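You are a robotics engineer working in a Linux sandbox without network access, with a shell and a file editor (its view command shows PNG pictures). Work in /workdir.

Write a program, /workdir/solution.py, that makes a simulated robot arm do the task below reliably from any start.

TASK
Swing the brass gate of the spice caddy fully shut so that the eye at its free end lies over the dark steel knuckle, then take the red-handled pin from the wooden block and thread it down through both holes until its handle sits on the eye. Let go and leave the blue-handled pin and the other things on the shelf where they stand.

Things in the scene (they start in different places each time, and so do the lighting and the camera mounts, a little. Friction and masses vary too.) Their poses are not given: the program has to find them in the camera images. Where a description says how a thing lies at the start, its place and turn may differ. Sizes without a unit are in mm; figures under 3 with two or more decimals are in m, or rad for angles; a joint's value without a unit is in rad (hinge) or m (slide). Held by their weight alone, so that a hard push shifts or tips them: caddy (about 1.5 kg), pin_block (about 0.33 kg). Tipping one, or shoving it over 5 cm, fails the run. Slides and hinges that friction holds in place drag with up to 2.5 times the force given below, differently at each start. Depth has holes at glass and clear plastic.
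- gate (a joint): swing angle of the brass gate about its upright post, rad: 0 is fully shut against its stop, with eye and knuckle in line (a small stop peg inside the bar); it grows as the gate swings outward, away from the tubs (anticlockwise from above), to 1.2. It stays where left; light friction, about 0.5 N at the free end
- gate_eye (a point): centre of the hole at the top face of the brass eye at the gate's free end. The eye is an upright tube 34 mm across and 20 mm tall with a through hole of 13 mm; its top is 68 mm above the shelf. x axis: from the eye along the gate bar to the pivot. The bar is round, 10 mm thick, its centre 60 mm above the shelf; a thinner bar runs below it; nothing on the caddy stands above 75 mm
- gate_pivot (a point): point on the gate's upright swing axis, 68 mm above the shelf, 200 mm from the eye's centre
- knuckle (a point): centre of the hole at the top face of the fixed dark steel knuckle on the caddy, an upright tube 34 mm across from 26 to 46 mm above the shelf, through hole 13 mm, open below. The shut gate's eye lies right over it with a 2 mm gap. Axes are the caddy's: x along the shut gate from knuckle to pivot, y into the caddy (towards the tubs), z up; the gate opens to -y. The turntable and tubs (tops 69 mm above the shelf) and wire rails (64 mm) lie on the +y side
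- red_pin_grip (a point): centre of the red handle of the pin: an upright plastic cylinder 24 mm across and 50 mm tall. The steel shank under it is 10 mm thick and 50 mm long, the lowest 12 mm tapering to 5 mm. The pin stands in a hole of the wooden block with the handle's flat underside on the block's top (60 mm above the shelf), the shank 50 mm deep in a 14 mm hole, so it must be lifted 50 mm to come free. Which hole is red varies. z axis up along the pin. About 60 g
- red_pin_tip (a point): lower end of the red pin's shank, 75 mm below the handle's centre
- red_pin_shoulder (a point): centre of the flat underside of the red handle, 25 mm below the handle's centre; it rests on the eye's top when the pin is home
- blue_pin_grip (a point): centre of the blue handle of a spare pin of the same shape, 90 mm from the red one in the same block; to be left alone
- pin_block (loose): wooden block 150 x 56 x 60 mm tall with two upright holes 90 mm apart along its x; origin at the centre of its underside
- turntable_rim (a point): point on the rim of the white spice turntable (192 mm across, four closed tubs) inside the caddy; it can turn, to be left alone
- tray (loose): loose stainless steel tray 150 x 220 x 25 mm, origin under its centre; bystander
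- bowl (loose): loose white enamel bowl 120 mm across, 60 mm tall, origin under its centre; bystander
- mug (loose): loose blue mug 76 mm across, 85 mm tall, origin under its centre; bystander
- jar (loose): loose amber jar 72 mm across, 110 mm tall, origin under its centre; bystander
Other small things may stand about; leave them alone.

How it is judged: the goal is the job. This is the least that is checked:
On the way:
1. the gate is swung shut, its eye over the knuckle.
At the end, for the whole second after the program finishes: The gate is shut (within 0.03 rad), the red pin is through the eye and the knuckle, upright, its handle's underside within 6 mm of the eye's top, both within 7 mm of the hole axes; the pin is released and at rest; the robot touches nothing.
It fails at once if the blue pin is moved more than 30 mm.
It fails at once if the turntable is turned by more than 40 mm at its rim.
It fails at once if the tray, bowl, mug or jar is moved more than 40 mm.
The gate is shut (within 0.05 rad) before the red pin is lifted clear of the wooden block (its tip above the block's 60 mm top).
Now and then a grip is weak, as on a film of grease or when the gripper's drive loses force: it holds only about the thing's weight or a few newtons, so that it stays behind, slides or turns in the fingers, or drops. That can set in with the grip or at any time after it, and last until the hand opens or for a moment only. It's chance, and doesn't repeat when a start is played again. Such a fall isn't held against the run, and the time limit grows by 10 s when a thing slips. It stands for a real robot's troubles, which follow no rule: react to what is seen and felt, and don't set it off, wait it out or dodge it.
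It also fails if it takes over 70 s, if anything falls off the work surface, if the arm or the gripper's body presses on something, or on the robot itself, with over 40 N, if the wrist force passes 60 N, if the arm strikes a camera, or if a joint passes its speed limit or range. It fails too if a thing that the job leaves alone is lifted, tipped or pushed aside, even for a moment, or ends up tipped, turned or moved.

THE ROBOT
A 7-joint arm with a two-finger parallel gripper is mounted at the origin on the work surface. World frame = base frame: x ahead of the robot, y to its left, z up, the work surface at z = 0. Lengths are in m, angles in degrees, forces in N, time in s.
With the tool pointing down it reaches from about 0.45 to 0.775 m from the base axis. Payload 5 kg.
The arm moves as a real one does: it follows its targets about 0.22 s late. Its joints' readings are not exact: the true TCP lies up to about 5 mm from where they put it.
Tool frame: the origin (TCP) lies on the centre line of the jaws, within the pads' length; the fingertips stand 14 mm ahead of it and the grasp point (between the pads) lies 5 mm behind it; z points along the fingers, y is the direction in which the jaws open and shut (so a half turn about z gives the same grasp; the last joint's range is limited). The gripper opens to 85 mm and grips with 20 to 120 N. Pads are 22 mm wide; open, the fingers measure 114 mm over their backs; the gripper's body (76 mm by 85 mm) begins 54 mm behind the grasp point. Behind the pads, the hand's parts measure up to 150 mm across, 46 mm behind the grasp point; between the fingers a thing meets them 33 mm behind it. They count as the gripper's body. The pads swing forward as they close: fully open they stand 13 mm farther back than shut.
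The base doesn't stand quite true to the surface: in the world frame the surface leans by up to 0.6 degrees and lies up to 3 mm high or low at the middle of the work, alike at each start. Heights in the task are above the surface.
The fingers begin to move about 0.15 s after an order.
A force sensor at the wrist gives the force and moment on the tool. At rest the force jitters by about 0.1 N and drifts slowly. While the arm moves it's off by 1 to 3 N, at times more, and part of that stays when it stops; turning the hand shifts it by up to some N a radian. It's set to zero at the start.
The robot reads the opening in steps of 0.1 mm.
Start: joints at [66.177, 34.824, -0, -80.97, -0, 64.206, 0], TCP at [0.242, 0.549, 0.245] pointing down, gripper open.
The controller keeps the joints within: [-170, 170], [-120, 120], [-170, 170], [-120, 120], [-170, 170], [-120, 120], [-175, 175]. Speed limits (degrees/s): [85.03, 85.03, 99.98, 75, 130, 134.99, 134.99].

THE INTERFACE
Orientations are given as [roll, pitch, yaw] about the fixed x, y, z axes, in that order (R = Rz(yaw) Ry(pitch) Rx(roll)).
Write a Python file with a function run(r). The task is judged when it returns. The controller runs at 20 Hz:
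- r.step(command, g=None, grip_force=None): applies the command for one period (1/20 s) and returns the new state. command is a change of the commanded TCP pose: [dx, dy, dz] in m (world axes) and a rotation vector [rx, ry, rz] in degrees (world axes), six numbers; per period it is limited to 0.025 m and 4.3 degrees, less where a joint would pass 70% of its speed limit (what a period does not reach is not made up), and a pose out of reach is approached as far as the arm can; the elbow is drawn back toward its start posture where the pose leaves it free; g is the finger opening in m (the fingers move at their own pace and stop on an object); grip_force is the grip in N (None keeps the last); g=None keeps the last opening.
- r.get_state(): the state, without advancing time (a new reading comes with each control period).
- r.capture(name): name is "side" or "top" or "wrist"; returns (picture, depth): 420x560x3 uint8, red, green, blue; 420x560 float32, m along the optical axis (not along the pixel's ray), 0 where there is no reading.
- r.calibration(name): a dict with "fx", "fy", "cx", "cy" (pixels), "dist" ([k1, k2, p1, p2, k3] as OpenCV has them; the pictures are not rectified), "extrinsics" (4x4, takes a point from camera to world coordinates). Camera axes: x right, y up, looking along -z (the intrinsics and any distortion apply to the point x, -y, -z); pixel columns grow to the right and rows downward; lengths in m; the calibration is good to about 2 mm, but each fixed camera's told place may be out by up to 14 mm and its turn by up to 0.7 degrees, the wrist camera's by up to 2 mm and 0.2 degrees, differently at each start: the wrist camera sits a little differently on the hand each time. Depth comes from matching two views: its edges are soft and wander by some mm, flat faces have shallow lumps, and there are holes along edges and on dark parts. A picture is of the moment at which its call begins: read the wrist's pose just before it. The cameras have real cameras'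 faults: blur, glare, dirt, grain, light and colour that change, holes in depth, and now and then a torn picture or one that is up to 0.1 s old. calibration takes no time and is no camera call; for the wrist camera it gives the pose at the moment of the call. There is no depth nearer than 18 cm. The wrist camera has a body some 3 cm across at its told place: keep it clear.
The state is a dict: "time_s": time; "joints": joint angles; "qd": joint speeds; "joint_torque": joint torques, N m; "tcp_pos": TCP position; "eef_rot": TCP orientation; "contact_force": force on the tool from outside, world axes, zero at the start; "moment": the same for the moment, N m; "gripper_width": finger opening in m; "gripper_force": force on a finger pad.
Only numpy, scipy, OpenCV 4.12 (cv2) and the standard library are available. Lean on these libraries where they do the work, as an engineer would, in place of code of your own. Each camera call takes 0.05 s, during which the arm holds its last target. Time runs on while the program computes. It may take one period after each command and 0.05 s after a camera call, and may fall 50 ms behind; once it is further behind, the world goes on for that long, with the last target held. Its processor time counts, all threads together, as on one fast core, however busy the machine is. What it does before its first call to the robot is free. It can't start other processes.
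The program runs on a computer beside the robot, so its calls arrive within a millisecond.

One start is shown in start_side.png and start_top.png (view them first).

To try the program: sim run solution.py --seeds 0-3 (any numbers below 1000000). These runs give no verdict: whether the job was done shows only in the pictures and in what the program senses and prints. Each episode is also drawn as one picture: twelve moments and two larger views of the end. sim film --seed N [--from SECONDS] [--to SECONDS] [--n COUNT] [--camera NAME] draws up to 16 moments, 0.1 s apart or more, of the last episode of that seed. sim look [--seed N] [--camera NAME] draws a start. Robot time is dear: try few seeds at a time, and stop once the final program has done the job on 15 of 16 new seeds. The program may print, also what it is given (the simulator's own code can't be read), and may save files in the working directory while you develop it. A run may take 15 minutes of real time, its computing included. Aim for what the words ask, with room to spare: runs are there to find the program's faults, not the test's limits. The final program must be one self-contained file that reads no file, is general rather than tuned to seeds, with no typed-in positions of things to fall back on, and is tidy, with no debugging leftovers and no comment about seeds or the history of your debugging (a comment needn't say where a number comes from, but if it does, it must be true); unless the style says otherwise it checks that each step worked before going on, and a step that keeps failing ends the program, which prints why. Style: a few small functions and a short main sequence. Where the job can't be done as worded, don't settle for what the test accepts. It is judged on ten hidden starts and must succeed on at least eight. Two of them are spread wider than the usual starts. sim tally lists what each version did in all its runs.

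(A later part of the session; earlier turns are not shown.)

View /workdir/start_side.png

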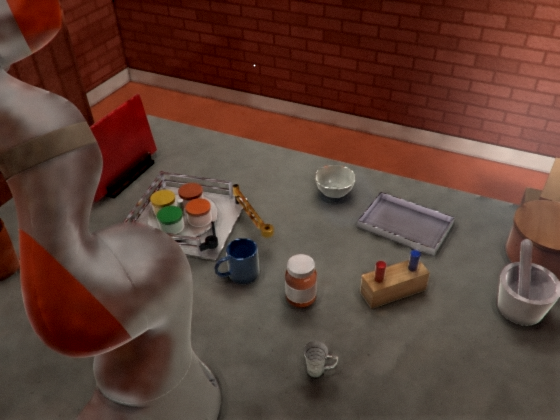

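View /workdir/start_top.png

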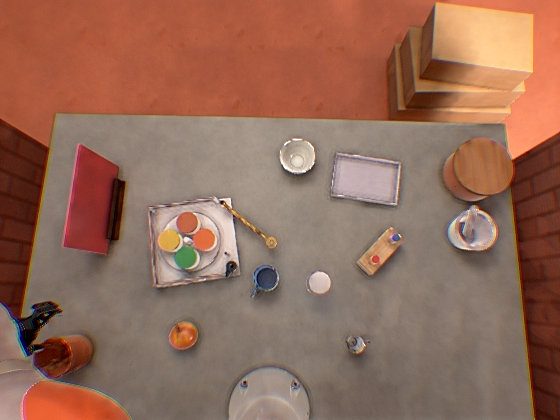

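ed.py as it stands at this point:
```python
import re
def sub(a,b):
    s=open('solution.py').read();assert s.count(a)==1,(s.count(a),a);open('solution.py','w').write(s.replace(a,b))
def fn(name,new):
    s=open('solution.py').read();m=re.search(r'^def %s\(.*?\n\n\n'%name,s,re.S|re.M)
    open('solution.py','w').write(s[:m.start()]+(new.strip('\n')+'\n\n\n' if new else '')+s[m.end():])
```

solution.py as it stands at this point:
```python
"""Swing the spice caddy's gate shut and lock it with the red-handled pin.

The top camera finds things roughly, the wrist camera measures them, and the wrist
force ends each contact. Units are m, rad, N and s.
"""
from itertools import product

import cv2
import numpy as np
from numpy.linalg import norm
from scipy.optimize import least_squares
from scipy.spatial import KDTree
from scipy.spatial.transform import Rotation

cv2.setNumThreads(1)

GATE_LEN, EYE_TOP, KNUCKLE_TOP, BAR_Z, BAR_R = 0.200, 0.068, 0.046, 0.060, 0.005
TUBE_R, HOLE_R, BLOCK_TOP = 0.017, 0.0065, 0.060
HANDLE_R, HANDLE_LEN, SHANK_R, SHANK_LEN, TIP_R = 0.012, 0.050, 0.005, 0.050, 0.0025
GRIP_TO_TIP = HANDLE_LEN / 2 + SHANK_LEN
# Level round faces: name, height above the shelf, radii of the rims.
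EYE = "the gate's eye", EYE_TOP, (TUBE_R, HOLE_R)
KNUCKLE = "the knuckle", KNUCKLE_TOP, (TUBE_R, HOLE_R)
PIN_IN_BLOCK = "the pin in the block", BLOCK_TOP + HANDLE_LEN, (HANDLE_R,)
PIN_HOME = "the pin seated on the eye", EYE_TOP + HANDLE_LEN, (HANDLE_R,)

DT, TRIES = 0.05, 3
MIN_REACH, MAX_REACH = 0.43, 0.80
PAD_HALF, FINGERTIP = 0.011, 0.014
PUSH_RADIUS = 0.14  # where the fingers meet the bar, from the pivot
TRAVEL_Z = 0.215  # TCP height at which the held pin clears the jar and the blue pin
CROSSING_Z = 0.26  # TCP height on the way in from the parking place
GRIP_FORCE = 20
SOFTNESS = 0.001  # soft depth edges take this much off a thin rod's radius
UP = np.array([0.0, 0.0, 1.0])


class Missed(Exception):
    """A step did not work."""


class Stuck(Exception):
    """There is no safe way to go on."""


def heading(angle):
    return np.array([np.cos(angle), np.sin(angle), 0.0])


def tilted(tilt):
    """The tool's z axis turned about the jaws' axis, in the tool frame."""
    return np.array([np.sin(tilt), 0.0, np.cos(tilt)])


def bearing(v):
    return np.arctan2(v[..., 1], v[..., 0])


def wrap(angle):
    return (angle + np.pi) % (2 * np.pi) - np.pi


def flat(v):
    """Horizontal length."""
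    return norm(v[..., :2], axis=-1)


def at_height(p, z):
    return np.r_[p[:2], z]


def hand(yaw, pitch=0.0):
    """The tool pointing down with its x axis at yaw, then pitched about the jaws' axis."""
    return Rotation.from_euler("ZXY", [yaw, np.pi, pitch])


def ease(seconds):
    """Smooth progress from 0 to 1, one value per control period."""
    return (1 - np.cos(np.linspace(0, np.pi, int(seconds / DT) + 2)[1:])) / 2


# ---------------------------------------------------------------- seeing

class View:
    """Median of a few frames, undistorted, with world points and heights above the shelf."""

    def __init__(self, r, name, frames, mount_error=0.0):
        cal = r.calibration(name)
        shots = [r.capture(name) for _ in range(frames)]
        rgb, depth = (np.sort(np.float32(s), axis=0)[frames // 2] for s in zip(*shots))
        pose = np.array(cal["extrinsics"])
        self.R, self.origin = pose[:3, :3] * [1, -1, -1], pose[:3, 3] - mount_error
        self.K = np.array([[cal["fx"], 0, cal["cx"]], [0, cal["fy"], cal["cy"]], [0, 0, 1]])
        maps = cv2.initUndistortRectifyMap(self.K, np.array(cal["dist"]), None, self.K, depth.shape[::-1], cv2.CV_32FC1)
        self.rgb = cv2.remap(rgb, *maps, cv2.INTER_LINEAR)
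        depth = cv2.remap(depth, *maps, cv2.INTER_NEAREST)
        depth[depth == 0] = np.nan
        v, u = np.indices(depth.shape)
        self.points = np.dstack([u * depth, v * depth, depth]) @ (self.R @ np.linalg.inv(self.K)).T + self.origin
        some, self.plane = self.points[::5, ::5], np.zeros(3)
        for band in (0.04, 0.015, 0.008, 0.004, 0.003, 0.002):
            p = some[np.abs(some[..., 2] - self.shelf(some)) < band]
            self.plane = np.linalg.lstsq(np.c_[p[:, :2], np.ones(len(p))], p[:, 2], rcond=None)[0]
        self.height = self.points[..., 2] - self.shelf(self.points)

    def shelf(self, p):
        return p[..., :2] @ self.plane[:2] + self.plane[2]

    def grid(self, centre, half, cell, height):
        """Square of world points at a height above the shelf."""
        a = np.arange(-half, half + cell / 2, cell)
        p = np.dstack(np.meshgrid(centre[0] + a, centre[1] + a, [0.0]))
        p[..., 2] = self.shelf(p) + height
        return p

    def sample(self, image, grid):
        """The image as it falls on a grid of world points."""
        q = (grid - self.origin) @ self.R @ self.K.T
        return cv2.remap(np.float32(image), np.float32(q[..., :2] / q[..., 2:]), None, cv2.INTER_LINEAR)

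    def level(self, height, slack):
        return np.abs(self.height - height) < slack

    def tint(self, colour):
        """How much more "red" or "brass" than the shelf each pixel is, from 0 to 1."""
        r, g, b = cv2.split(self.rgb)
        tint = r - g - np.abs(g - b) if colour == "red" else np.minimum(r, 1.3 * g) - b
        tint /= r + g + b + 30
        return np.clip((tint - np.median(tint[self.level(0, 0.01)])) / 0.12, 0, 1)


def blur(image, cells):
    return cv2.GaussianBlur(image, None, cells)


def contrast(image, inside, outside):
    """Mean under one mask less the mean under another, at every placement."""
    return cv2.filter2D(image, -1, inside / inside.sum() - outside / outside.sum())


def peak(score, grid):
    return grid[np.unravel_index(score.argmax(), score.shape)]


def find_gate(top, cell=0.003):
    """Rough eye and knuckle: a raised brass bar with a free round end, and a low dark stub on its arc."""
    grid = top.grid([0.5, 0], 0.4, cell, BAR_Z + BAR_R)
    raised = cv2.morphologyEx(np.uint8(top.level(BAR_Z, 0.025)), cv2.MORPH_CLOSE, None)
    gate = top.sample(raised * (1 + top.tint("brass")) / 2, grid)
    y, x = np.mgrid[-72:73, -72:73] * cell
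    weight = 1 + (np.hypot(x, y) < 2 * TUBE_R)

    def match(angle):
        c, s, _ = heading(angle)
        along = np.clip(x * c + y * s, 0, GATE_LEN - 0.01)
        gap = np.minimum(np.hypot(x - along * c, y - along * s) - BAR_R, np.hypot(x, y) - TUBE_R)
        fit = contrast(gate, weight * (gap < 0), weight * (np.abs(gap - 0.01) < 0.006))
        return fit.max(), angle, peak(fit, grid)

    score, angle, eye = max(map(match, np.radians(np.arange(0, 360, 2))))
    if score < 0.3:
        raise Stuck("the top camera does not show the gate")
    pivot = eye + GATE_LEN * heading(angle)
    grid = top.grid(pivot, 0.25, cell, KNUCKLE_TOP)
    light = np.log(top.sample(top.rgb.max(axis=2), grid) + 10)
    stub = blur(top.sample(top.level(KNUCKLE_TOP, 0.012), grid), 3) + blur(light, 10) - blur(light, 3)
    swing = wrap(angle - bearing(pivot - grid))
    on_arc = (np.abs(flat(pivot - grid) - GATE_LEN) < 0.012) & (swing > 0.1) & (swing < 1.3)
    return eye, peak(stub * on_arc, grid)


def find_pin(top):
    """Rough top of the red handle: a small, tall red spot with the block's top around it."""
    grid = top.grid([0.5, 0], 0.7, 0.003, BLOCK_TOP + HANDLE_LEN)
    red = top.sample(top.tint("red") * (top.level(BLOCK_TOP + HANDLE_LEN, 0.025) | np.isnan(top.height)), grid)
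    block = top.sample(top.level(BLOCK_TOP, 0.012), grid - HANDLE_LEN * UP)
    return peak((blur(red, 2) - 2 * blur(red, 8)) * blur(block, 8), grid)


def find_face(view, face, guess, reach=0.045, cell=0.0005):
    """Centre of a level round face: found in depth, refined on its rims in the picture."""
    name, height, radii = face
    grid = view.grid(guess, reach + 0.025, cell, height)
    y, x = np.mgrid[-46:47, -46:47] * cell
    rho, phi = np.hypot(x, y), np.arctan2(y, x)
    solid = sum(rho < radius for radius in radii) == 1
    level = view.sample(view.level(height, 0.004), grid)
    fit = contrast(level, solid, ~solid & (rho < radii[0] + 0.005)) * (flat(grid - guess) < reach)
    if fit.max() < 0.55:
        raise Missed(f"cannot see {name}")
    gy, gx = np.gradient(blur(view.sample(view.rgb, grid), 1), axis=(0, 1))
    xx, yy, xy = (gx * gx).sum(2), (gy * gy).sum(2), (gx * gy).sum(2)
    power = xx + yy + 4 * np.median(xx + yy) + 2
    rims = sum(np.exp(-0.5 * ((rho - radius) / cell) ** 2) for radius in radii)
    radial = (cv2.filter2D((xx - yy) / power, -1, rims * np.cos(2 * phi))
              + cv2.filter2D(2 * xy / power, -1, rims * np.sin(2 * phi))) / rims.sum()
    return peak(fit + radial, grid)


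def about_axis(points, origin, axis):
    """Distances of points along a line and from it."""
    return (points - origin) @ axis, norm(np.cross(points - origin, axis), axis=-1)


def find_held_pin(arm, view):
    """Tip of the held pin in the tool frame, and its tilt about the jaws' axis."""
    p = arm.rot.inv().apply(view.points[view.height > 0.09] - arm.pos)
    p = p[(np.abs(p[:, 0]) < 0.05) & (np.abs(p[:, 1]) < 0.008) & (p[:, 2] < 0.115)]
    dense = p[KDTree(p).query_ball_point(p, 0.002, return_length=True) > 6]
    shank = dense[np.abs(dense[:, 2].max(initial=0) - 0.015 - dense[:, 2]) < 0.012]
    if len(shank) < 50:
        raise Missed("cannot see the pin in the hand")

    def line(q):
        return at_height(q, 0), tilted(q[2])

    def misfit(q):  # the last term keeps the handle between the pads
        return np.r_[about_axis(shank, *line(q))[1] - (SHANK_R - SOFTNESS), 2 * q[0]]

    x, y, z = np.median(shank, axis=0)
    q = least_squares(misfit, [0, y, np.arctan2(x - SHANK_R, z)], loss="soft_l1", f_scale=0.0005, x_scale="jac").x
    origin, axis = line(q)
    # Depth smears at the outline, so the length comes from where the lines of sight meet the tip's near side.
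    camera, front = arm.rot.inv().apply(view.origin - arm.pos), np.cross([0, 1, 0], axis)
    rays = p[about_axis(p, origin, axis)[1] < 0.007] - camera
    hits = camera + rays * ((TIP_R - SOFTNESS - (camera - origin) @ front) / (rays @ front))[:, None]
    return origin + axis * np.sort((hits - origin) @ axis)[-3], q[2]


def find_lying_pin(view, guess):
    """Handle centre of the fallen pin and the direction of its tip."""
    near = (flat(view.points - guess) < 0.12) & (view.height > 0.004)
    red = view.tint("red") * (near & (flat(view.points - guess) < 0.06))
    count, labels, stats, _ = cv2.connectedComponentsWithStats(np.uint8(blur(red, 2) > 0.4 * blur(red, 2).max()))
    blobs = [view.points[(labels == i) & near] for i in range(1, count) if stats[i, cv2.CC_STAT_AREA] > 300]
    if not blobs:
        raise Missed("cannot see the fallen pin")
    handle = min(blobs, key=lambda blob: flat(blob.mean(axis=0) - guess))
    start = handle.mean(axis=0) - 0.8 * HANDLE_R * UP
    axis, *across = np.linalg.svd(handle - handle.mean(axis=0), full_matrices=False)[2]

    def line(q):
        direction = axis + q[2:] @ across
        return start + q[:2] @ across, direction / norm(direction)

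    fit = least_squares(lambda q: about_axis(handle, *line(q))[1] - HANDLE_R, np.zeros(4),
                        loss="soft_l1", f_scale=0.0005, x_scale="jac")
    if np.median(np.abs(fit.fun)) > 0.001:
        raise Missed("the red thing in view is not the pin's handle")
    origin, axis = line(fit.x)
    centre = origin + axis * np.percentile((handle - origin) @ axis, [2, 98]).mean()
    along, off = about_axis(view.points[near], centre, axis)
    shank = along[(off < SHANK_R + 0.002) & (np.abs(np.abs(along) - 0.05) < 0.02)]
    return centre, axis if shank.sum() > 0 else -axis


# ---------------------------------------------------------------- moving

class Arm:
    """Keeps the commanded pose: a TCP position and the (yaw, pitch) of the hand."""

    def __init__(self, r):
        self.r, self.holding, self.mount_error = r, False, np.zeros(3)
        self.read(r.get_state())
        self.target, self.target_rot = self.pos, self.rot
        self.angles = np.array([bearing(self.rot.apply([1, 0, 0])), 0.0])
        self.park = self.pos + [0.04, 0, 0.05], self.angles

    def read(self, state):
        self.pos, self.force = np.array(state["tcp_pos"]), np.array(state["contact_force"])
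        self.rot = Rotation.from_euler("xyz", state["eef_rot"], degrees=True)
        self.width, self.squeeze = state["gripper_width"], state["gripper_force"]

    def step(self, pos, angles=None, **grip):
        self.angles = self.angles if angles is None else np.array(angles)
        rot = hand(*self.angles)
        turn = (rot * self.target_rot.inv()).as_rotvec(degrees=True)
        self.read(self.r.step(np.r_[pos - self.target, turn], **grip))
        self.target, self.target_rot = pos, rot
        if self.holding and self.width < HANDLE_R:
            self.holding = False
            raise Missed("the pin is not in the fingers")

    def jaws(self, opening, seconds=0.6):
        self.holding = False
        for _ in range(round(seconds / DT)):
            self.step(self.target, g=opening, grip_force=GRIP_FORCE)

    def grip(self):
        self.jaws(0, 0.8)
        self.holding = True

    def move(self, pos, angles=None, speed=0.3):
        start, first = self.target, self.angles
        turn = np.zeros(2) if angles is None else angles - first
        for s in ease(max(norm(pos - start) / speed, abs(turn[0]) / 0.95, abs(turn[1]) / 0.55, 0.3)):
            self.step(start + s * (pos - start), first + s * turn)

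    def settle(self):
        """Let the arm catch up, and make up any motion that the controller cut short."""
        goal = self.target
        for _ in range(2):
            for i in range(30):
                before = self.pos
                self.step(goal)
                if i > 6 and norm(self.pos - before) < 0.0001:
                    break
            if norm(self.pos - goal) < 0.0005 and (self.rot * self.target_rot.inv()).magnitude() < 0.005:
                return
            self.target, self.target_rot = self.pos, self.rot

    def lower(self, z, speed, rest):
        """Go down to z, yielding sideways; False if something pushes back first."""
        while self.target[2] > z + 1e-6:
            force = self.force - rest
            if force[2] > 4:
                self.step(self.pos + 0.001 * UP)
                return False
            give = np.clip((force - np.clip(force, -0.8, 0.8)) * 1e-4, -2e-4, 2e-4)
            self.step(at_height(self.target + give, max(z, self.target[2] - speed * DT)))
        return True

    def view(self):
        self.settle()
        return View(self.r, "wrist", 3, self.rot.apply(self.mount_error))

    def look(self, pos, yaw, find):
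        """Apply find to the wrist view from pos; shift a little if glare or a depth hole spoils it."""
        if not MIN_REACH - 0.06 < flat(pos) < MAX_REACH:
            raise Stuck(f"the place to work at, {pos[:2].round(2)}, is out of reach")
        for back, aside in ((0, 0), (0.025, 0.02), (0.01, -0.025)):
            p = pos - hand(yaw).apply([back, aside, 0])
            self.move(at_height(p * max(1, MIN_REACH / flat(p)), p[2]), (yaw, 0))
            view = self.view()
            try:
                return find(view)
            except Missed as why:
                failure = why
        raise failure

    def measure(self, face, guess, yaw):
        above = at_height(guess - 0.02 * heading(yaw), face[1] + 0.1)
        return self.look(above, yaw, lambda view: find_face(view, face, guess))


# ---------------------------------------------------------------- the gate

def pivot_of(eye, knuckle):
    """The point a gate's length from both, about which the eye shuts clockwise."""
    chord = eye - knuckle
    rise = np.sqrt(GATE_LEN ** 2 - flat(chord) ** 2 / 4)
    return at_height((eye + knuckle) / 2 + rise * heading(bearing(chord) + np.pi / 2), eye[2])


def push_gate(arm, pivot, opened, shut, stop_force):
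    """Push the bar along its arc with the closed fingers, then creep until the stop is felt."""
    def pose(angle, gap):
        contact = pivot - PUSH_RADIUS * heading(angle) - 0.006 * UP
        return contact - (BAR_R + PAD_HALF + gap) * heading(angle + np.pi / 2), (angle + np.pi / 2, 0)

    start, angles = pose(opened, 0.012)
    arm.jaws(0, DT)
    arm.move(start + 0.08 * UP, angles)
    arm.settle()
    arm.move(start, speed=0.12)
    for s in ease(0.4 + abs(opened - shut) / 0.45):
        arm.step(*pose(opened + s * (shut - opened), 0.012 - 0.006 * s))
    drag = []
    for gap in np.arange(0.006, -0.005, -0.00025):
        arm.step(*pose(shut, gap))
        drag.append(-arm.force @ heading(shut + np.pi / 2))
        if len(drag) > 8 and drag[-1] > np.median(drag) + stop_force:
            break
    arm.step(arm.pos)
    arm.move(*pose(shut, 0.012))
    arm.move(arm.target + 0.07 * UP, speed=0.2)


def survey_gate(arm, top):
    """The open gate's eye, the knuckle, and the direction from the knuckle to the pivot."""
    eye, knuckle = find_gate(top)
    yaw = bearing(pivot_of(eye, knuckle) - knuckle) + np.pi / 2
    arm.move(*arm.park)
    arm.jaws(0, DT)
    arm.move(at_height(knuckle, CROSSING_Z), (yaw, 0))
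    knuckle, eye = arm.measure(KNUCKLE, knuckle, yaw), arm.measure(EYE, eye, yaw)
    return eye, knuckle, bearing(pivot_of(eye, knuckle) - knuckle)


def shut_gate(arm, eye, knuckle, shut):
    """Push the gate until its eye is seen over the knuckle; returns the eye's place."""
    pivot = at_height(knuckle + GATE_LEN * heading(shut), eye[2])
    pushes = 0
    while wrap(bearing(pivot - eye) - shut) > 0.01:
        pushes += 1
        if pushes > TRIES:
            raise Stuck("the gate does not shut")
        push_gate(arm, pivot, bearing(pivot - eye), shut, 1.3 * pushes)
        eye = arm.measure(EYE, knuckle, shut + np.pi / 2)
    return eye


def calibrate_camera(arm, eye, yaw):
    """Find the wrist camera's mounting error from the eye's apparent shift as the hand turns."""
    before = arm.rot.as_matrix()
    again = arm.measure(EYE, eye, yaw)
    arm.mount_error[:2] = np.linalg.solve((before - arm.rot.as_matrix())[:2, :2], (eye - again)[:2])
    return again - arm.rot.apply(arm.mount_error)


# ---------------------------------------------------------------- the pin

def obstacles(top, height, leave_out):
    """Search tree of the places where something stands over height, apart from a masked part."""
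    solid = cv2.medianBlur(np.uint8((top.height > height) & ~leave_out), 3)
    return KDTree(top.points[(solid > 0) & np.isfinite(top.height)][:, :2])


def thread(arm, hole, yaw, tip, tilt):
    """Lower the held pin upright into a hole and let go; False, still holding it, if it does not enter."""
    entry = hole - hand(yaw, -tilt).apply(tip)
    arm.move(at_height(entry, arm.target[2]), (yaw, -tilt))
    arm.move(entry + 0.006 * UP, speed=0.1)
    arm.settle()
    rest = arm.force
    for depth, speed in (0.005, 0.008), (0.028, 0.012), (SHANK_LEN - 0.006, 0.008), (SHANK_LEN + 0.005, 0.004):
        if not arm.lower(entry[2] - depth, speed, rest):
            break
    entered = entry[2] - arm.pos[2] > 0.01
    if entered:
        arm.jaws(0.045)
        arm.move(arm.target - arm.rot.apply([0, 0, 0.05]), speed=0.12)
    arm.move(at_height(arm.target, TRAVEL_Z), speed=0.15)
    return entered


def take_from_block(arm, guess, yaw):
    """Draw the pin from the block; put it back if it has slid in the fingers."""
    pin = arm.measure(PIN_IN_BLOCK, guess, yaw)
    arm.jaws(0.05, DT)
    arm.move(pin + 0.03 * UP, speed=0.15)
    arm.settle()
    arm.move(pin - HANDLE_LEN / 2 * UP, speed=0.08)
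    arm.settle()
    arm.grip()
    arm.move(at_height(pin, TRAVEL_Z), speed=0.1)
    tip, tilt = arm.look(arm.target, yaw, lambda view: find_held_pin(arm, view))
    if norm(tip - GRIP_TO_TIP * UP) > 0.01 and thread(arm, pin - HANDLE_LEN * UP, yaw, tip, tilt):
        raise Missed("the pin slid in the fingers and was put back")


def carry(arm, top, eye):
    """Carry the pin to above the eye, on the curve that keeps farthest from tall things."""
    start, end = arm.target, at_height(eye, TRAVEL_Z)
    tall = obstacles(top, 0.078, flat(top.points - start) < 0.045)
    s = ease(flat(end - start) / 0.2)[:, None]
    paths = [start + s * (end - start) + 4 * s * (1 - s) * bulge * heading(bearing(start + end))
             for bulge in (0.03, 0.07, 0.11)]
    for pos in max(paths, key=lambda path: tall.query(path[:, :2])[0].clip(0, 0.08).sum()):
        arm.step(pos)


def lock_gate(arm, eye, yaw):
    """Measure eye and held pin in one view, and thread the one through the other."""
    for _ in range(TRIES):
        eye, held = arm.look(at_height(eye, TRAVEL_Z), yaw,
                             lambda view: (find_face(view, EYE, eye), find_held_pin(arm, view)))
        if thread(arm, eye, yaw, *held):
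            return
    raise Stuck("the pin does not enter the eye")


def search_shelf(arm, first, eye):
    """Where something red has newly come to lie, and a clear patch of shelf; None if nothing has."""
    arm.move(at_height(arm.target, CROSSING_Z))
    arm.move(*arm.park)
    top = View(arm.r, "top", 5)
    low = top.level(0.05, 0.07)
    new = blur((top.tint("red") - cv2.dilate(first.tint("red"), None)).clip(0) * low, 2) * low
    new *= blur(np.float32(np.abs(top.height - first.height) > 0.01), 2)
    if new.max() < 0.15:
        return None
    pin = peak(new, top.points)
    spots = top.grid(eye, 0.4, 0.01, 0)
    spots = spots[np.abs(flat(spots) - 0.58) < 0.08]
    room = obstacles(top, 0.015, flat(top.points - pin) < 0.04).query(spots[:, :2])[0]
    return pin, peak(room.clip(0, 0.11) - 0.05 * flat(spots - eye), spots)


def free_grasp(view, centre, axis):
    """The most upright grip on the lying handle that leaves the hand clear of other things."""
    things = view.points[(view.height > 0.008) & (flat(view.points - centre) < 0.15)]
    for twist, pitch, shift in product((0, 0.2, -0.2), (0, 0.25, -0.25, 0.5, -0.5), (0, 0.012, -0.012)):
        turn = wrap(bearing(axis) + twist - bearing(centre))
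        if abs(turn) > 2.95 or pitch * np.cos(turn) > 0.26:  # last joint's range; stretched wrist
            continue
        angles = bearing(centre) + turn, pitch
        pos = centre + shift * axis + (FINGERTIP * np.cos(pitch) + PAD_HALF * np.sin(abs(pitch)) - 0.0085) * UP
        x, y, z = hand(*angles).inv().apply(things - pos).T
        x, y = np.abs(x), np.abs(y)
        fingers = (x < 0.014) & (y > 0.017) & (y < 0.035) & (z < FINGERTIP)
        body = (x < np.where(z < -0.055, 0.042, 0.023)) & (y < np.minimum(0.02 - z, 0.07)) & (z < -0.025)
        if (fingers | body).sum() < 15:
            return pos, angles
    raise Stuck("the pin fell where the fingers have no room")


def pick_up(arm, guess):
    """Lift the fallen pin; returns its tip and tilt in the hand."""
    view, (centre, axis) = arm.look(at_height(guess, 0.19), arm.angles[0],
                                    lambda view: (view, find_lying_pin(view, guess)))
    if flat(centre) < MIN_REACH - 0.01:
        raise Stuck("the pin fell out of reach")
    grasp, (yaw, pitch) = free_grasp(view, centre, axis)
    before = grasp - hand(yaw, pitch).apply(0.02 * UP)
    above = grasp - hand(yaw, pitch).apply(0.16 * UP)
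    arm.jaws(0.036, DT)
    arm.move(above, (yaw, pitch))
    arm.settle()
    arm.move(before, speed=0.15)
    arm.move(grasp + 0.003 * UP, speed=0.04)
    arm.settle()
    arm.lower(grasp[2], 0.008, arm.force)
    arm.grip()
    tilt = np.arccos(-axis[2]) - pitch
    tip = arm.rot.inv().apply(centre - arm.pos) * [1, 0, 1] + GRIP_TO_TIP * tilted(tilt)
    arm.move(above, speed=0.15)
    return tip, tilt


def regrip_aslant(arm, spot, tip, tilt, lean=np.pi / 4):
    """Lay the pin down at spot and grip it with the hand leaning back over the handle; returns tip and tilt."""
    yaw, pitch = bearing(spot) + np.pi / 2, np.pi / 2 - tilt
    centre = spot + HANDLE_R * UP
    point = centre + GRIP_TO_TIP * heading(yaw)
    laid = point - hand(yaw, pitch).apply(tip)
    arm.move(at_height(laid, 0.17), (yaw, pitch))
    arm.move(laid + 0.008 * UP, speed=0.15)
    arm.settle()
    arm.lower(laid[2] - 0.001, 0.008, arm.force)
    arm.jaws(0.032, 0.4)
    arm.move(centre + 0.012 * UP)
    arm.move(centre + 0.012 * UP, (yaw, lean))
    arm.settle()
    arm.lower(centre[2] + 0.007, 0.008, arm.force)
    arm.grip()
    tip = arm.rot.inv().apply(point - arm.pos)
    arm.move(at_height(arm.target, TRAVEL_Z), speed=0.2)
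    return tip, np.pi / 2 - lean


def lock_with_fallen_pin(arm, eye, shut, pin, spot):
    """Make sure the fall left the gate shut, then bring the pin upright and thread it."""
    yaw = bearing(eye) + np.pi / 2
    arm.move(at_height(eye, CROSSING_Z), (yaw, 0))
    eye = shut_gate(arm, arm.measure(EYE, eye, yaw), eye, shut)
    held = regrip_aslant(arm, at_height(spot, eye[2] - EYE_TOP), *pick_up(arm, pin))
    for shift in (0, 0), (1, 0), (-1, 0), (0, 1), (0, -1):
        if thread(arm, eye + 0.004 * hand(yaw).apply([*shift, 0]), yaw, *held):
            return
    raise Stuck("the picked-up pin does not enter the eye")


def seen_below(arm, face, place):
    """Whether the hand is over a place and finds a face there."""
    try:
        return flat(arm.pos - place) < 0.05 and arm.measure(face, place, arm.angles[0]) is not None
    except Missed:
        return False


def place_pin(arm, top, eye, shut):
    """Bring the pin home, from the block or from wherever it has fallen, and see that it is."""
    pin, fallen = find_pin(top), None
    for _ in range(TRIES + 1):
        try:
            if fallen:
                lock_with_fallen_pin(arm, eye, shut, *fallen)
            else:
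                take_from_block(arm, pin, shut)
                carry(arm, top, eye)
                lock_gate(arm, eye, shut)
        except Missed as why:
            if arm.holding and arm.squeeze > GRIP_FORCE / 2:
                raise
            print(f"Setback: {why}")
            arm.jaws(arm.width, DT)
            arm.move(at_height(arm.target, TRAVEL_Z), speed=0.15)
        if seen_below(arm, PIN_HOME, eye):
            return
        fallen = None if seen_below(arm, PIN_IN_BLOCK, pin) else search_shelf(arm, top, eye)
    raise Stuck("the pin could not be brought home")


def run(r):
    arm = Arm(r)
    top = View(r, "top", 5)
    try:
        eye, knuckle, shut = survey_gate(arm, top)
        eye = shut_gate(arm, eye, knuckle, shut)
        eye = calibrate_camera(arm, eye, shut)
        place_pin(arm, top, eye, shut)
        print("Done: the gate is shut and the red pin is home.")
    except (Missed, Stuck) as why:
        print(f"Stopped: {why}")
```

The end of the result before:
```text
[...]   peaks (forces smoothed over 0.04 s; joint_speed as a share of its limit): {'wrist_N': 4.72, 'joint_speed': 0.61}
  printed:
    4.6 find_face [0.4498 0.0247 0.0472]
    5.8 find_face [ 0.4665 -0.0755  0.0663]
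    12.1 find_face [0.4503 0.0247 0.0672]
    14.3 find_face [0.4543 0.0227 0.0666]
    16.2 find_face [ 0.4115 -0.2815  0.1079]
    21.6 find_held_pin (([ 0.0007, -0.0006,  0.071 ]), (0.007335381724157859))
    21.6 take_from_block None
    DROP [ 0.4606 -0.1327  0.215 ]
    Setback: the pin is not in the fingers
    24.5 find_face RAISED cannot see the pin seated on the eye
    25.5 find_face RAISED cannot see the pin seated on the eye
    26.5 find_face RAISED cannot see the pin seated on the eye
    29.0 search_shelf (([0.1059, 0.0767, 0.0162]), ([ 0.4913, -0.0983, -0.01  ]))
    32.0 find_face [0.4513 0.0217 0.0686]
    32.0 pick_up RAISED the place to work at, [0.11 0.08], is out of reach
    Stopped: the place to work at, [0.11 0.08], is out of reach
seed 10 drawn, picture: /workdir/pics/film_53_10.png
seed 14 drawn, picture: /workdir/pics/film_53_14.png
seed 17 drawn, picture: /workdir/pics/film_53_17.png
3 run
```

```bash
cd /workdir; sim film --seed 17 --from 22.3 --to 27 --n 12 --camera side; cp $(ls -t pics/*.png | head -1) pics/a.png; sim film --seed 14 --from 53.5 --to 57 --n 8 --camera wrist; cp $(ls -t pics/*.png | head -1) pics/b.png
```

View /workdir/pics/a.png

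View /workdir/pics/b.png

```text
picture: /workdir/pics/part_1_17.png
picture: /workdir/pics/part_2_14.png
```

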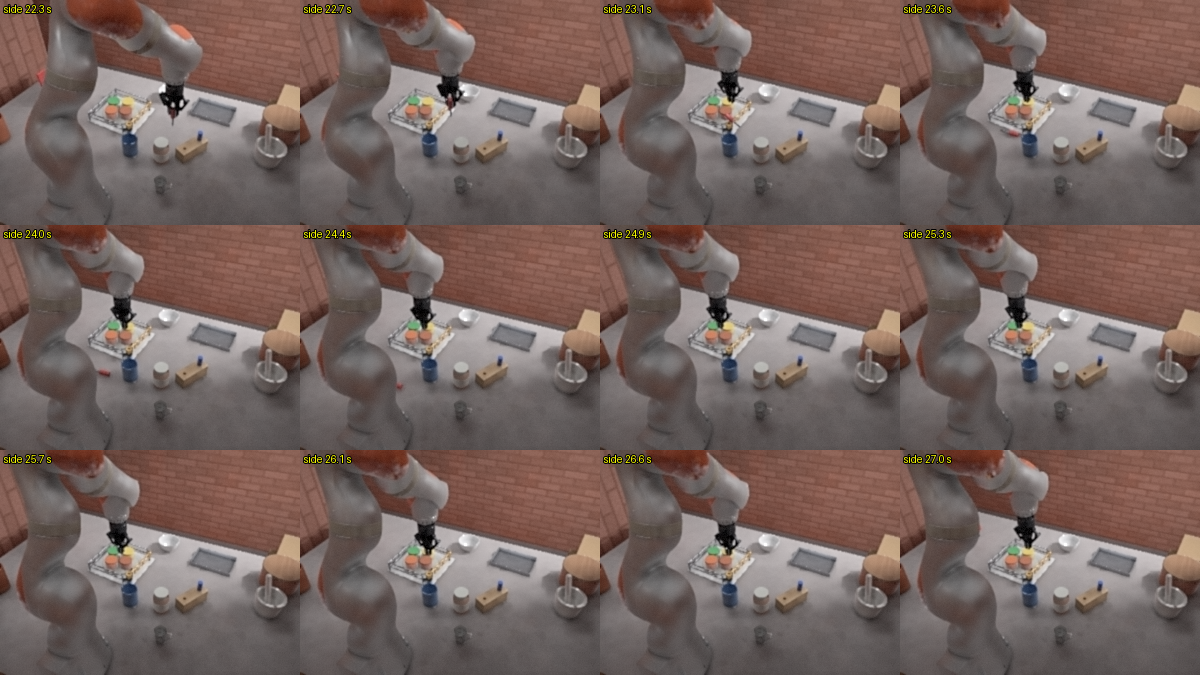

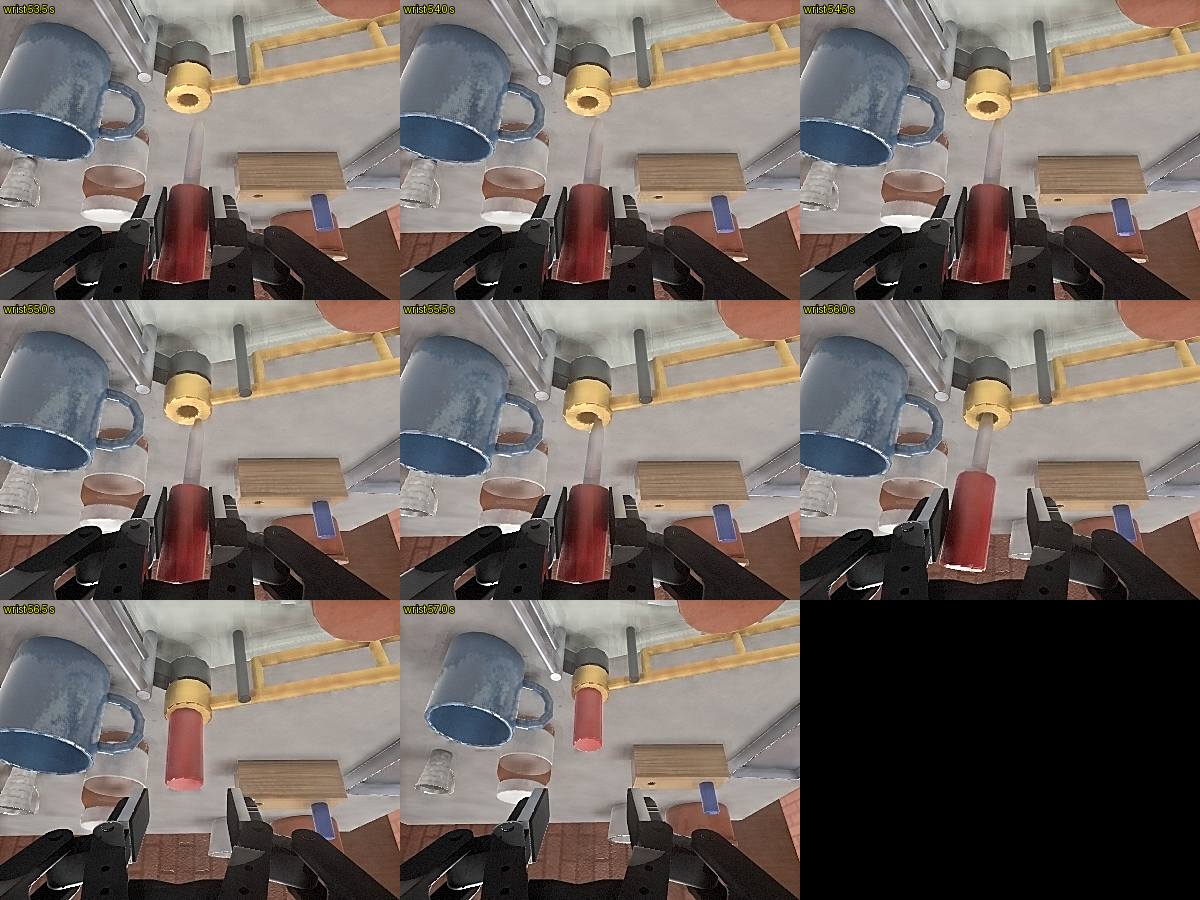

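```bash
cd /workdir; cat > e5.py <<'E'
from ed import *
fn('find_held_pin','''
def find_held_pin(arm, view, grip=(0, 0, 0), tilt=0):
    """Tip of the held pin in the tool frame and its tilt about the jaws' axis, given how it was gripped."""
    frame, pinch = arm.rot * Rotation.from_euler("y", tilt), arm.pos + arm.rot.apply(grip)
    p = frame.inv().apply(view.points[view.height > 0.09] - pinch)
    p = p[(np.abs(p[:, 0]) < 0.05) & (np.abs(p[:, 1]) < 0.012) & (p[:, 2] < 0.115)]
    dense = p[KDTree(p).query_ball_point(p, 0.002, return_length=True) > 6]
    shank = dense[np.abs(dense[:, 2].max(initial=0) - 0.015 - dense[:, 2]) < 0.012]
    if len(shank) < 50:
        raise Missed("cannot see the pin in the hand")

    def line(q):
        return at_height(q, 0), tilted(q[2])

    def misfit(q):  # the last term keeps the handle between the pads
        return np.r_[about_axis(shank, *line(q))[1] - (SHANK_R - SOFTNESS), 5 * q[0]]

    x, y, z = np.median(shank, axis=0)
    fit = least_squares(misfit, [0, y, np.arctan2(x - SHANK_R, z)], loss="soft_l1", f_scale=0.0005, x_scale="jac")
    if np.median(np.abs(fit.fun)) > 0.001:
        raise Missed("what is under the hand does not look like the pin's shank")
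    origin, axis = line(fit.x)
    # Depth smears at the outline, so the length comes from where the lines of sight meet the tip's near side.
    camera, front = frame.inv().apply(view.origin - pinch), np.cross([0, 1, 0], axis)
    rays = p[about_axis(p, origin, axis)[1] < 0.007] - camera
    hits = camera + rays * ((TIP_R - SOFTNESS - (camera - origin) @ front) / (rays @ front))[:, None]
    tip = origin + axis * np.sort((hits - origin) @ axis)[-3]
    return grip + Rotation.from_euler("y", tilt).apply(tip), tilt + fit.x[2]
''')
sub("over the handle; returns tip and tilt.",'''over the handle.

    Returns the gripped point of the pin's axis in the tool frame, and the pin's new tilt.
    ''')
sub('''    point = centre + GRIP_TO_TIP * heading(yaw)
    laid = point - hand(yaw, pitch).apply(tip)
''','''    laid = centre + GRIP_TO_TIP * heading(yaw) - hand(yaw, pitch).apply(tip)
    pinch = centre - 0.012 * heading(yaw)  # far enough back for the tip to be within the depth range
''')
sub('''    arm.move(centre + 0.012 * UP)
    arm.move(centre + 0.012 * UP, (yaw, lean))''','''    arm.move(pinch + 0.012 * UP)
    arm.move(pinch + 0.012 * UP, (yaw, lean))''')
sub("centre[2] + 0.007","pinch[2] + 0.007")
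sub("    tip = arm.rot.inv().apply(point - arm.pos)\n","    grip = arm.rot.inv().apply(pinch - arm.pos)\n")
sub("return tip, np.pi / 2 - lean","return grip, np.pi / 2 - lean")
sub('''    held = regrip_aslant(arm, at_height(spot, eye[2] - EYE_TOP), *pick_up(arm, pin))
    for shift in (0, 0), (1, 0), (-1, 0), (0, 1), (0, -1):
        if thread(arm, eye + 0.004 * hand(yaw).apply([*shift, 0]), yaw, *held):
''','''    view, lying = arm.look(at_height(pin, 0.19), yaw, lambda view: (view, find_lying_pin(view, pin)))
    gripped = regrip_aslant(arm, at_height(spot, view.shelf(spot)), *pick_up(arm, view, *lying))
    for _ in range(TRIES):
        held = arm.look(at_height(eye, TRAVEL_Z), yaw, lambda view: find_held_pin(arm, view, *gripped))
        if thread(arm, eye, yaw, *held):
''')
sub('''def pick_up(arm, guess):''','''def pick_up(arm, view, centre, axis):''')
sub('''    view, (centre, axis) = arm.look(at_height(guess, 0.19), arm.angles[0],
                                    lambda view: (view, find_lying_pin(view, guess)))
''','')
fn('seen_below','''
def seen_below(arm, face, place):
    """Whether the hand is near a place and finds a face there."""
    if flat(arm.pos - place) > 0.07:
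        return False
    arm.move(at_height(place, TRAVEL_Z), (arm.angles[0], 0))
    try:
        find_face(arm.view(), face, place)
    except Missed:
        return False
    return True
''')
sub("flat(end - start) / 0.2)","flat(end - start) / 0.16)")
E
python3 e5.py
cat solution.py trace.txt drop.txt > p.py; sim run p.py --seeds 14,19 ; cat solution.py trace.txt > p2.py; sim run p2.py --seeds 30-35
```

```text
seed 14: ran (66.89 s, 0.64 s of it while the program computed)
  peaks (forces smoothed over 0.04 s; joint_speed as a share of its limit): {'wrist_N': 22.35, 'joint_speed': 0.64}
  printed:
    4.4 find_face [ 0.4871 -0.0247  0.0455]
    6.2 find_face [ 0.5635 -0.1445  0.0651]
    13.6 find_face [ 0.4876 -0.0252  0.0656]
    15.9 find_face [ 0.4896 -0.0247  0.0655]
    17.5 find_face [ 0.57   -0.2685  0.1066]
    22.9 find_held_pin (([0.0005, 0.0001, 0.071 ]), (0.005833686709261627))
    22.9 take_from_block None
    DROP [ 0.5691 -0.2003  0.215 ]
    Setback: the pin is not in the fingers
    25.6 find_face RAISED cannot see the pin seated on the eye
    28.2 search_shelf (([ 0.5177, -0.0383,  0.0292]), ([ 0.5988, -0.1159, -0.0024]))
    31.4 find_face [ 0.4888 -0.0259  0.0657]
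    32.5 find_lying_pin (([ 0.5215, -0.053 ,  0.0143]), ([ 0.3095, -0.9266, -0.2135]))
    32.5 free_grasp (([ 0.5252, -0.0641,  0.0172]), ((-1.2484049174425296), 0))
    38.1 lower True [ 0.5252 -0.0641  0.0186] [ 0.5  0.1 -0.1] [ -2.  48.  -7. -99.  10.  33.  57.]
    40.0 pick_up (([0.0615, 0.    , 0.0191]), (1.3556315880342462))
    45.5 lower True [ 0.6009 -0.1053  0.015 ] [-0.2  0.   1.9] [-25.  57.  14. -83.   1.  42. -96.]
    48.3 lower True [ 0.5966 -0.1277  0.0175] [ 0.1  0.3 -0.2] [ -45.   70.   25.  -72.   21.   59. -125.]
    50.1 regrip_aslant (([-0.0052, -0.0001,  0.0051]), 0.7853981633974483)
    52.2 find_held_pin (([0.0554, 0.0016, 0.0655]), (0.7859483170905924))
    56.2 lower True [ 0.4876 -0.0187  0.1476] [-0.3  0.3  0.4] [ 31.  44. -15. -99. -35.  62. -44.]
    58.1 lower True [ 0.4876 -0.0187  0.1252] [-0.1  0.2  0.4] [ 33.  47. -17. -99. -34.  59. -44.]
    60.1 lower True [ 0.4876 -0.0187  0.1088] [-0.4  0.3  0.3] [ 34.  49. -19. -99. -32.  57. -44.]
    61.9 lower False [ 0.4876 -0.0188  0.101 ] [-0.3  1.2  9.8] [ 35.  50. -20. -99. -32.  56. -44.]
    63.5 thread True
    65.6 find_face [ 0.4888 -0.0259  0.1156]
    Done: the gate is shut and the red pin is home.
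seed 19: ran (67.52 s, 0.52 s of it while the program computed)
  peaks (forces smoothed over 0.04 s; joint_speed as a share of its limit): {'wrist_N': 9.41, 'joint_speed': 0.67}
  printed:
    4.1 find_face [0.4748 0.0561 0.0462]
    5.3 find_face [ 0.4755 -0.0545  0.0656]
    12.0 find_face [0.4748 0.0561 0.066 ]
    14.2 find_face [0.4788 0.0561 0.0659]
    16.8 find_face [ 0.579  -0.3655  0.1066]
    22.2 find_held_pin (([-0.0002,  0.0003,  0.0732]), (-0.0016457718840859768))
    22.2 take_from_block None
    DROP [ 0.5778 -0.2957  0.215 ]
    Setback: the pin is not in the fingers
    27.1 search_shelf (([ 0.5716, -0.1383,  0.006 ]), ([ 0.5368, -0.0659, -0.0145]))
    30.0 find_face [0.4768 0.0546 0.0694]
    31.5 find_lying_pin (([ 0.563 , -0.1522,  0.0087]), ([ 0.0985, -0.9951, -0.0032]))
    31.5 free_grasp (([ 0.563 , -0.1522,  0.0142]), ((-1.4721526220964556), 0))
    37.6 lower True [ 0.563  -0.1523  0.0156] [0.3 0.3 0.1] [-10.  53.  -8. -89.  10.  39.  62.]
    39.5 pick_up (([0.0749, 0.    , 0.006 ]), (1.5675799088926214))
    45.3 lower True [ 0.5368 -0.0659  0.0157] [0.5 0.1 0. ] [-12.  50.   7. -97.  -9.  34. -83.]
    48.5 lower True [ 0.5353 -0.0779  0.018 ] [ 0.1 -0.4  0.2] [ -48.   66.   28.  -86.   19.   52. -128.]
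    50.3 regrip_aslant (([-0.0051, -0.    ,  0.0052]), 0.7853981633974483)
    52.3 find_held_pin (([0.0549, 0.0004, 0.0659]), (0.7248703109223673))
    56.2 lower True [0.4761 0.0571 0.1516] [-0.3 -0.  -0.3] [  38.   41.  -13. -102.  -35.   60.  -45.]
    58.1 lower True [0.4761 0.0571 0.1292] [-0.4 -0.1  0.5] [  40.   44.  -16. -102.  -34.   57.  -45.]
    60.1 lower True [0.476  0.0573 0.1127] [-0.9  1.2  0.3] [  42.   46.  -18. -102.  -32.   55.  -45.]
    62.8 lower False [0.4756 0.0578 0.1015] [-2.3  1.5  8.8] [  43.   48.  -19. -102.  -31.   53.  -45.]
    64.3 thread True
    66.2 find_face [0.4768 0.0541 0.1163]
    Done: the gate is shut and the red pin is home.
seed 14 drawn, picture: /workdir/pics/film_55_14.png
seed 19 drawn, picture: /workdir/pics/film_55_19.png
2 run
seed 30: ran (37.83 s, 1.07 s of it while the program computed)
  peaks (forces smoothed over 0.04 s; joint_speed as a share of its limit): {'wrist_N': 12.11, 'joint_speed': 0.62}
  printed:
    4.6 find_face [0.4686 0.0622 0.0448]
    6.0 find_face [ 0.535  -0.078   0.0632]
    13.6 find_face [0.4691 0.0622 0.0643]
    15.8 find_face [0.4711 0.0627 0.0637]
    17.8 find_face [ 0.455  -0.2625  0.1047]
    23.2 find_held_pin (([-0.0004, -0.0005,  0.0754]), (-0.001784523047364102))
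    23.2 take_from_block None
    26.1 find_face [0.4703 0.062  0.0637]
    26.1 find_held_pin (([-0.0004, -0.0005,  0.0754]), (0.006581098160451326))
    29.1 lower True [0.4712 0.0615 0.1355] [-0.  -0.1 -0.3] [   6.   31.    1. -108.   -1.   42.    6.]
    31.0 lower True [0.4712 0.0615 0.1132] [ 0.3  0.  -0.4] [   7.   33.    1. -109.   -1.   39.    5.]
    33.0 lower True [0.4712 0.0615 0.0967] [-0.1  0.1 -0.1] [   7.   35.    0. -109.   -0.   37.    5.]
    34.1 lower False [0.4712 0.0615 0.0916] [-1.9 -0.2 12.5] [   7.   35.    0. -109.   -0.   36.    5.]
    35.7 thread True
    36.5 find_face [0.4708 0.0615 0.1136]
    Done: the gate is shut and the red pin is home.
seed 31: ran (37.93 s, 0.92 s of it while the program computed)
  peaks (forces smoothed over 0.04 s; joint_speed as a share of its limit): {'wrist_N': 11.9, 'joint_speed': 0.59}
  printed:
    4.9 find_face [ 0.5226 -0.0652  0.0472]
    6.2 find_face [ 0.572  -0.202   0.0663]
    13.5 find_face [ 0.5226 -0.0657  0.0664]
    15.8 find_face [ 0.5251 -0.0687  0.0664]
    17.8 find_face [ 0.4485 -0.4195  0.1079]
    23.1 find_held_pin (([0.0002, 0.0003, 0.0742]), (0.003998233219935234))
    23.1 take_from_block None
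    26.2 find_face [ 0.5224 -0.0689  0.0667]
    26.2 find_held_pin (([-0.0001,  0.0002,  0.0722]), (-0.0004975753068063054))
    29.2 lower True [ 0.5223 -0.0687  0.1354] [ 0.5 -0.1  0.2] [ -8.  35.   1. -99.  -0.  45.  -6.]
    31.1 lower True [ 0.5223 -0.0687  0.113 ] [ 0.6  0.2 -0.1] [  -8.   38.    0. -100.   -0.   43.   -6.]
    33.1 lower True [ 0.5223 -0.0687  0.0966] [0.  0.1 0.2] [  -8.   39.    0. -100.   -0.   41.   -6.]
    34.2 lower False [ 0.5224 -0.0688  0.0915] [-1.4  0.8 12.7] [  -8.   40.    0. -100.   -0.   40.   -6.]
    35.8 thread True
    36.6 find_face [ 0.5224 -0.0694  0.1167]
    Done: the gate is shut and the red pin is home.
seed 32: ran (38.38 s, 0.97 s of it while the program computed)
  peaks (forces smoothed over 0.04 s; joint_speed as a share of its limit): {'wrist_N': 14.3, 'joint_speed': 0.64}
  printed:
    4.4 find_face [0.4936 0.0516 0.0486]
    5.8 find_face [ 0.531  -0.0895  0.0684]
    12.8 find_face [0.4941 0.0516 0.069 ]
    15.1 find_face [0.4976 0.0501 0.0689]
    17.3 find_face [ 0.5855 -0.3745  0.1099]
    22.7 find_held_pin (([ 0.0004, -0.0004,  0.0732]), (0.009676145936680508))
    22.7 take_from_block None
    26.3 find_face [0.4956 0.0491 0.0695]
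    26.3 find_held_pin (([ 0.0003, -0.0003,  0.0736]), (0.00605313147516398))
    29.2 lower True [0.4957 0.0488 0.1395] [ 0.  -0.1  0.1] [   5.   32.    1. -104.   -0.   44.   12.]
    31.2 lower True [0.4957 0.0488 0.1171] [0.1 0.2 0. ] [   5.   35.    0. -105.   -0.   41.   12.]
    33.2 lower True [0.4957 0.0488 0.1007] [0.  0.1 0. ] [   5.   36.    0. -105.   -0.   39.   12.]
    34.7 lower False [0.4957 0.0488 0.0941] [-3.1 -0.4 15.3] [   5.   37.    0. -105.   -0.   38.   12.]
    36.2 thread True
    37.1 find_face [0.4961 0.0486 0.1194]
    Done: the gate is shut and the red pin is home.
seed 33: ran (36.58 s, 0.78 s of it while the program computed)
  peaks (forces smoothed over 0.04 s; joint_speed as a share of its limit): {'wrist_N': 10.8, 'joint_speed': 0.63}
  printed:
    4.2 find_face [0.4631 0.043  0.045 ]
    5.5 find_face [ 0.4895 -0.092   0.0654]
    12.3 find_face [0.4636 0.043  0.0659]
    14.5 find_face [0.4676 0.0395 0.0658]
    16.5 find_face [ 0.575  -0.2845  0.1067]
    21.9 find_held_pin (([-0.0004, -0.0005,  0.072 ]), (-0.00645650082649048))
    21.9 take_from_block None
    24.9 find_face [0.4649 0.0392 0.0661]
    24.9 find_held_pin (([-0.0004, -0.0004,  0.0718]), (-0.005338891005266763))
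    27.9 lower True [0.4648 0.0389 0.1343] [-0.4  0.2 -0.3] [   4.   30.    1. -110.   -1.   40.   15.]
    29.9 lower True [0.4648 0.0389 0.1119] [ 0.  -0.1 -0.5] [   4.   32.    1. -111.   -1.   37.   14.]
    31.9 lower True [0.4648 0.0389 0.0955] [-0.1  0.2 -0.1] [   5.   34.    0. -111.   -0.   35.   14.]
    32.9 lower False [0.4648 0.0388 0.0908] [-1.6 -0.5 10.9] [   5.   35.    0. -111.   -0.   34.   14.]
    34.4 thread True
    35.3 find_face [0.4649 0.0387 0.116 ]
    Done: the gate is shut and the red pin is home.
seed 34: ran (37.68 s, 0.73 s of it while the program computed)
  peaks (forces smoothed over 0.04 s; joint_speed as a share of its limit): {'wrist_N': 12.2, 'joint_speed': 0.6}
  printed:
    4.1 find_face [0.4311 0.1353 0.0454]
    5.4 find_face [0.481  0.0185 0.0664]
    12.5 find_face [0.4316 0.1353 0.067 ]
    14.8 find_face [0.4336 0.1368 0.0669]
    16.8 find_face [ 0.5915 -0.1945  0.1075]
    22.2 find_held_pin (([-0.0002, -0.0005,  0.0747]), (-0.0031415448358290497))
    22.2 take_from_block None
    25.3 find_face [0.4339 0.1351 0.0671]
    25.3 find_held_pin (([-0.0003, -0.0005,  0.0747]), (-0.003684994391263588))
    28.3 lower True [0.4339 0.1346 0.1383] [ 0.2 -0.1  0.3] [  16.   28.    1. -112.   -1.   40.   14.]
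    30.2 lower True [0.4339 0.1346 0.116 ] [-0.1  0.  -0. ] [  17.   31.    1. -113.   -1.   37.   13.]
    32.2 lower True [0.4339 0.1346 0.0995] [ 0.  0. -0.] [  17.   33.    1. -113.   -1.   34.   13.]
    34.0 lower False [0.4339 0.1346 0.0918] [-2.1 -1.  12.9] [  17.   33.    0. -113.   -0.   33.   13.]
    35.5 thread True
    36.4 find_face [0.4344 0.1346 0.1171]
    Done: the gate is shut and the red pin is home.
seed 35: ran (39.25 s, 1.4 s of it while the program computed)
  peaks (forces smoothed over 0.04 s; joint_speed as a share of its limit): {'wrist_N': 10.2, 'joint_speed': 0.66}
  printed:
    5.1 find_face RAISED cannot see the knuckle
    6.1 find_face [ 0.4881 -0.0222  0.0444]
    7.8 find_face [ 0.5305 -0.101   0.064 ]
    14.4 find_face [ 0.4891 -0.0217  0.0658]
    16.6 find_face [ 0.4901 -0.0207  0.0643]
    18.8 find_face [ 0.458  -0.4155  0.1055]
    24.2 find_held_pin (([ 0.0004, -0.0001,  0.0733]), (0.0052128316222648475))
    24.2 take_from_block None
    27.7 find_face [ 0.4906 -0.0217  0.0645]
    27.7 find_held_pin (([ 0.0005, -0.0002,  0.0714]), (0.008686283289226684))
    30.7 lower True [ 0.4908 -0.0219  0.1324] [-0.5  0.1  0.1] [  -3.   32.    1. -105.   -1.   43.  -17.]
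    32.6 lower True [ 0.4908 -0.0219  0.1101] [-0.4  0.4  0.2] [  -3.   35.    0. -106.   -0.   40.  -17.]
    34.6 lower True [ 0.4908 -0.0219  0.0936] [0.2 0.2 0.1] [  -3.   37.    0. -106.   -0.   38.  -18.]
    35.5 lower False [ 0.4909 -0.0219  0.0893] [-1.9  0.2 11.1] [  -2.   37.    0. -106.   -0.   37.  -18.]
    37.1 thread True
    38.0 find_face [ 0.4911 -0.0222  0.1145]
    Done: the gate is shut and the red pin is home.
seed 30 drawn, picture: /workdir/pics/film_61_30.png
seed 31 drawn, picture: /workdir/pics/film_61_31.png
seed 32 drawn, picture: /workdir/pics/film_61_32.png
seed 33 drawn, picture: /workdir/pics/film_61_33.png
seed 34 drawn, picture: /workdir/pics/film_61_34.png
seed 35 drawn, picture: /workdir/pics/film_61_35.png
6 run
```

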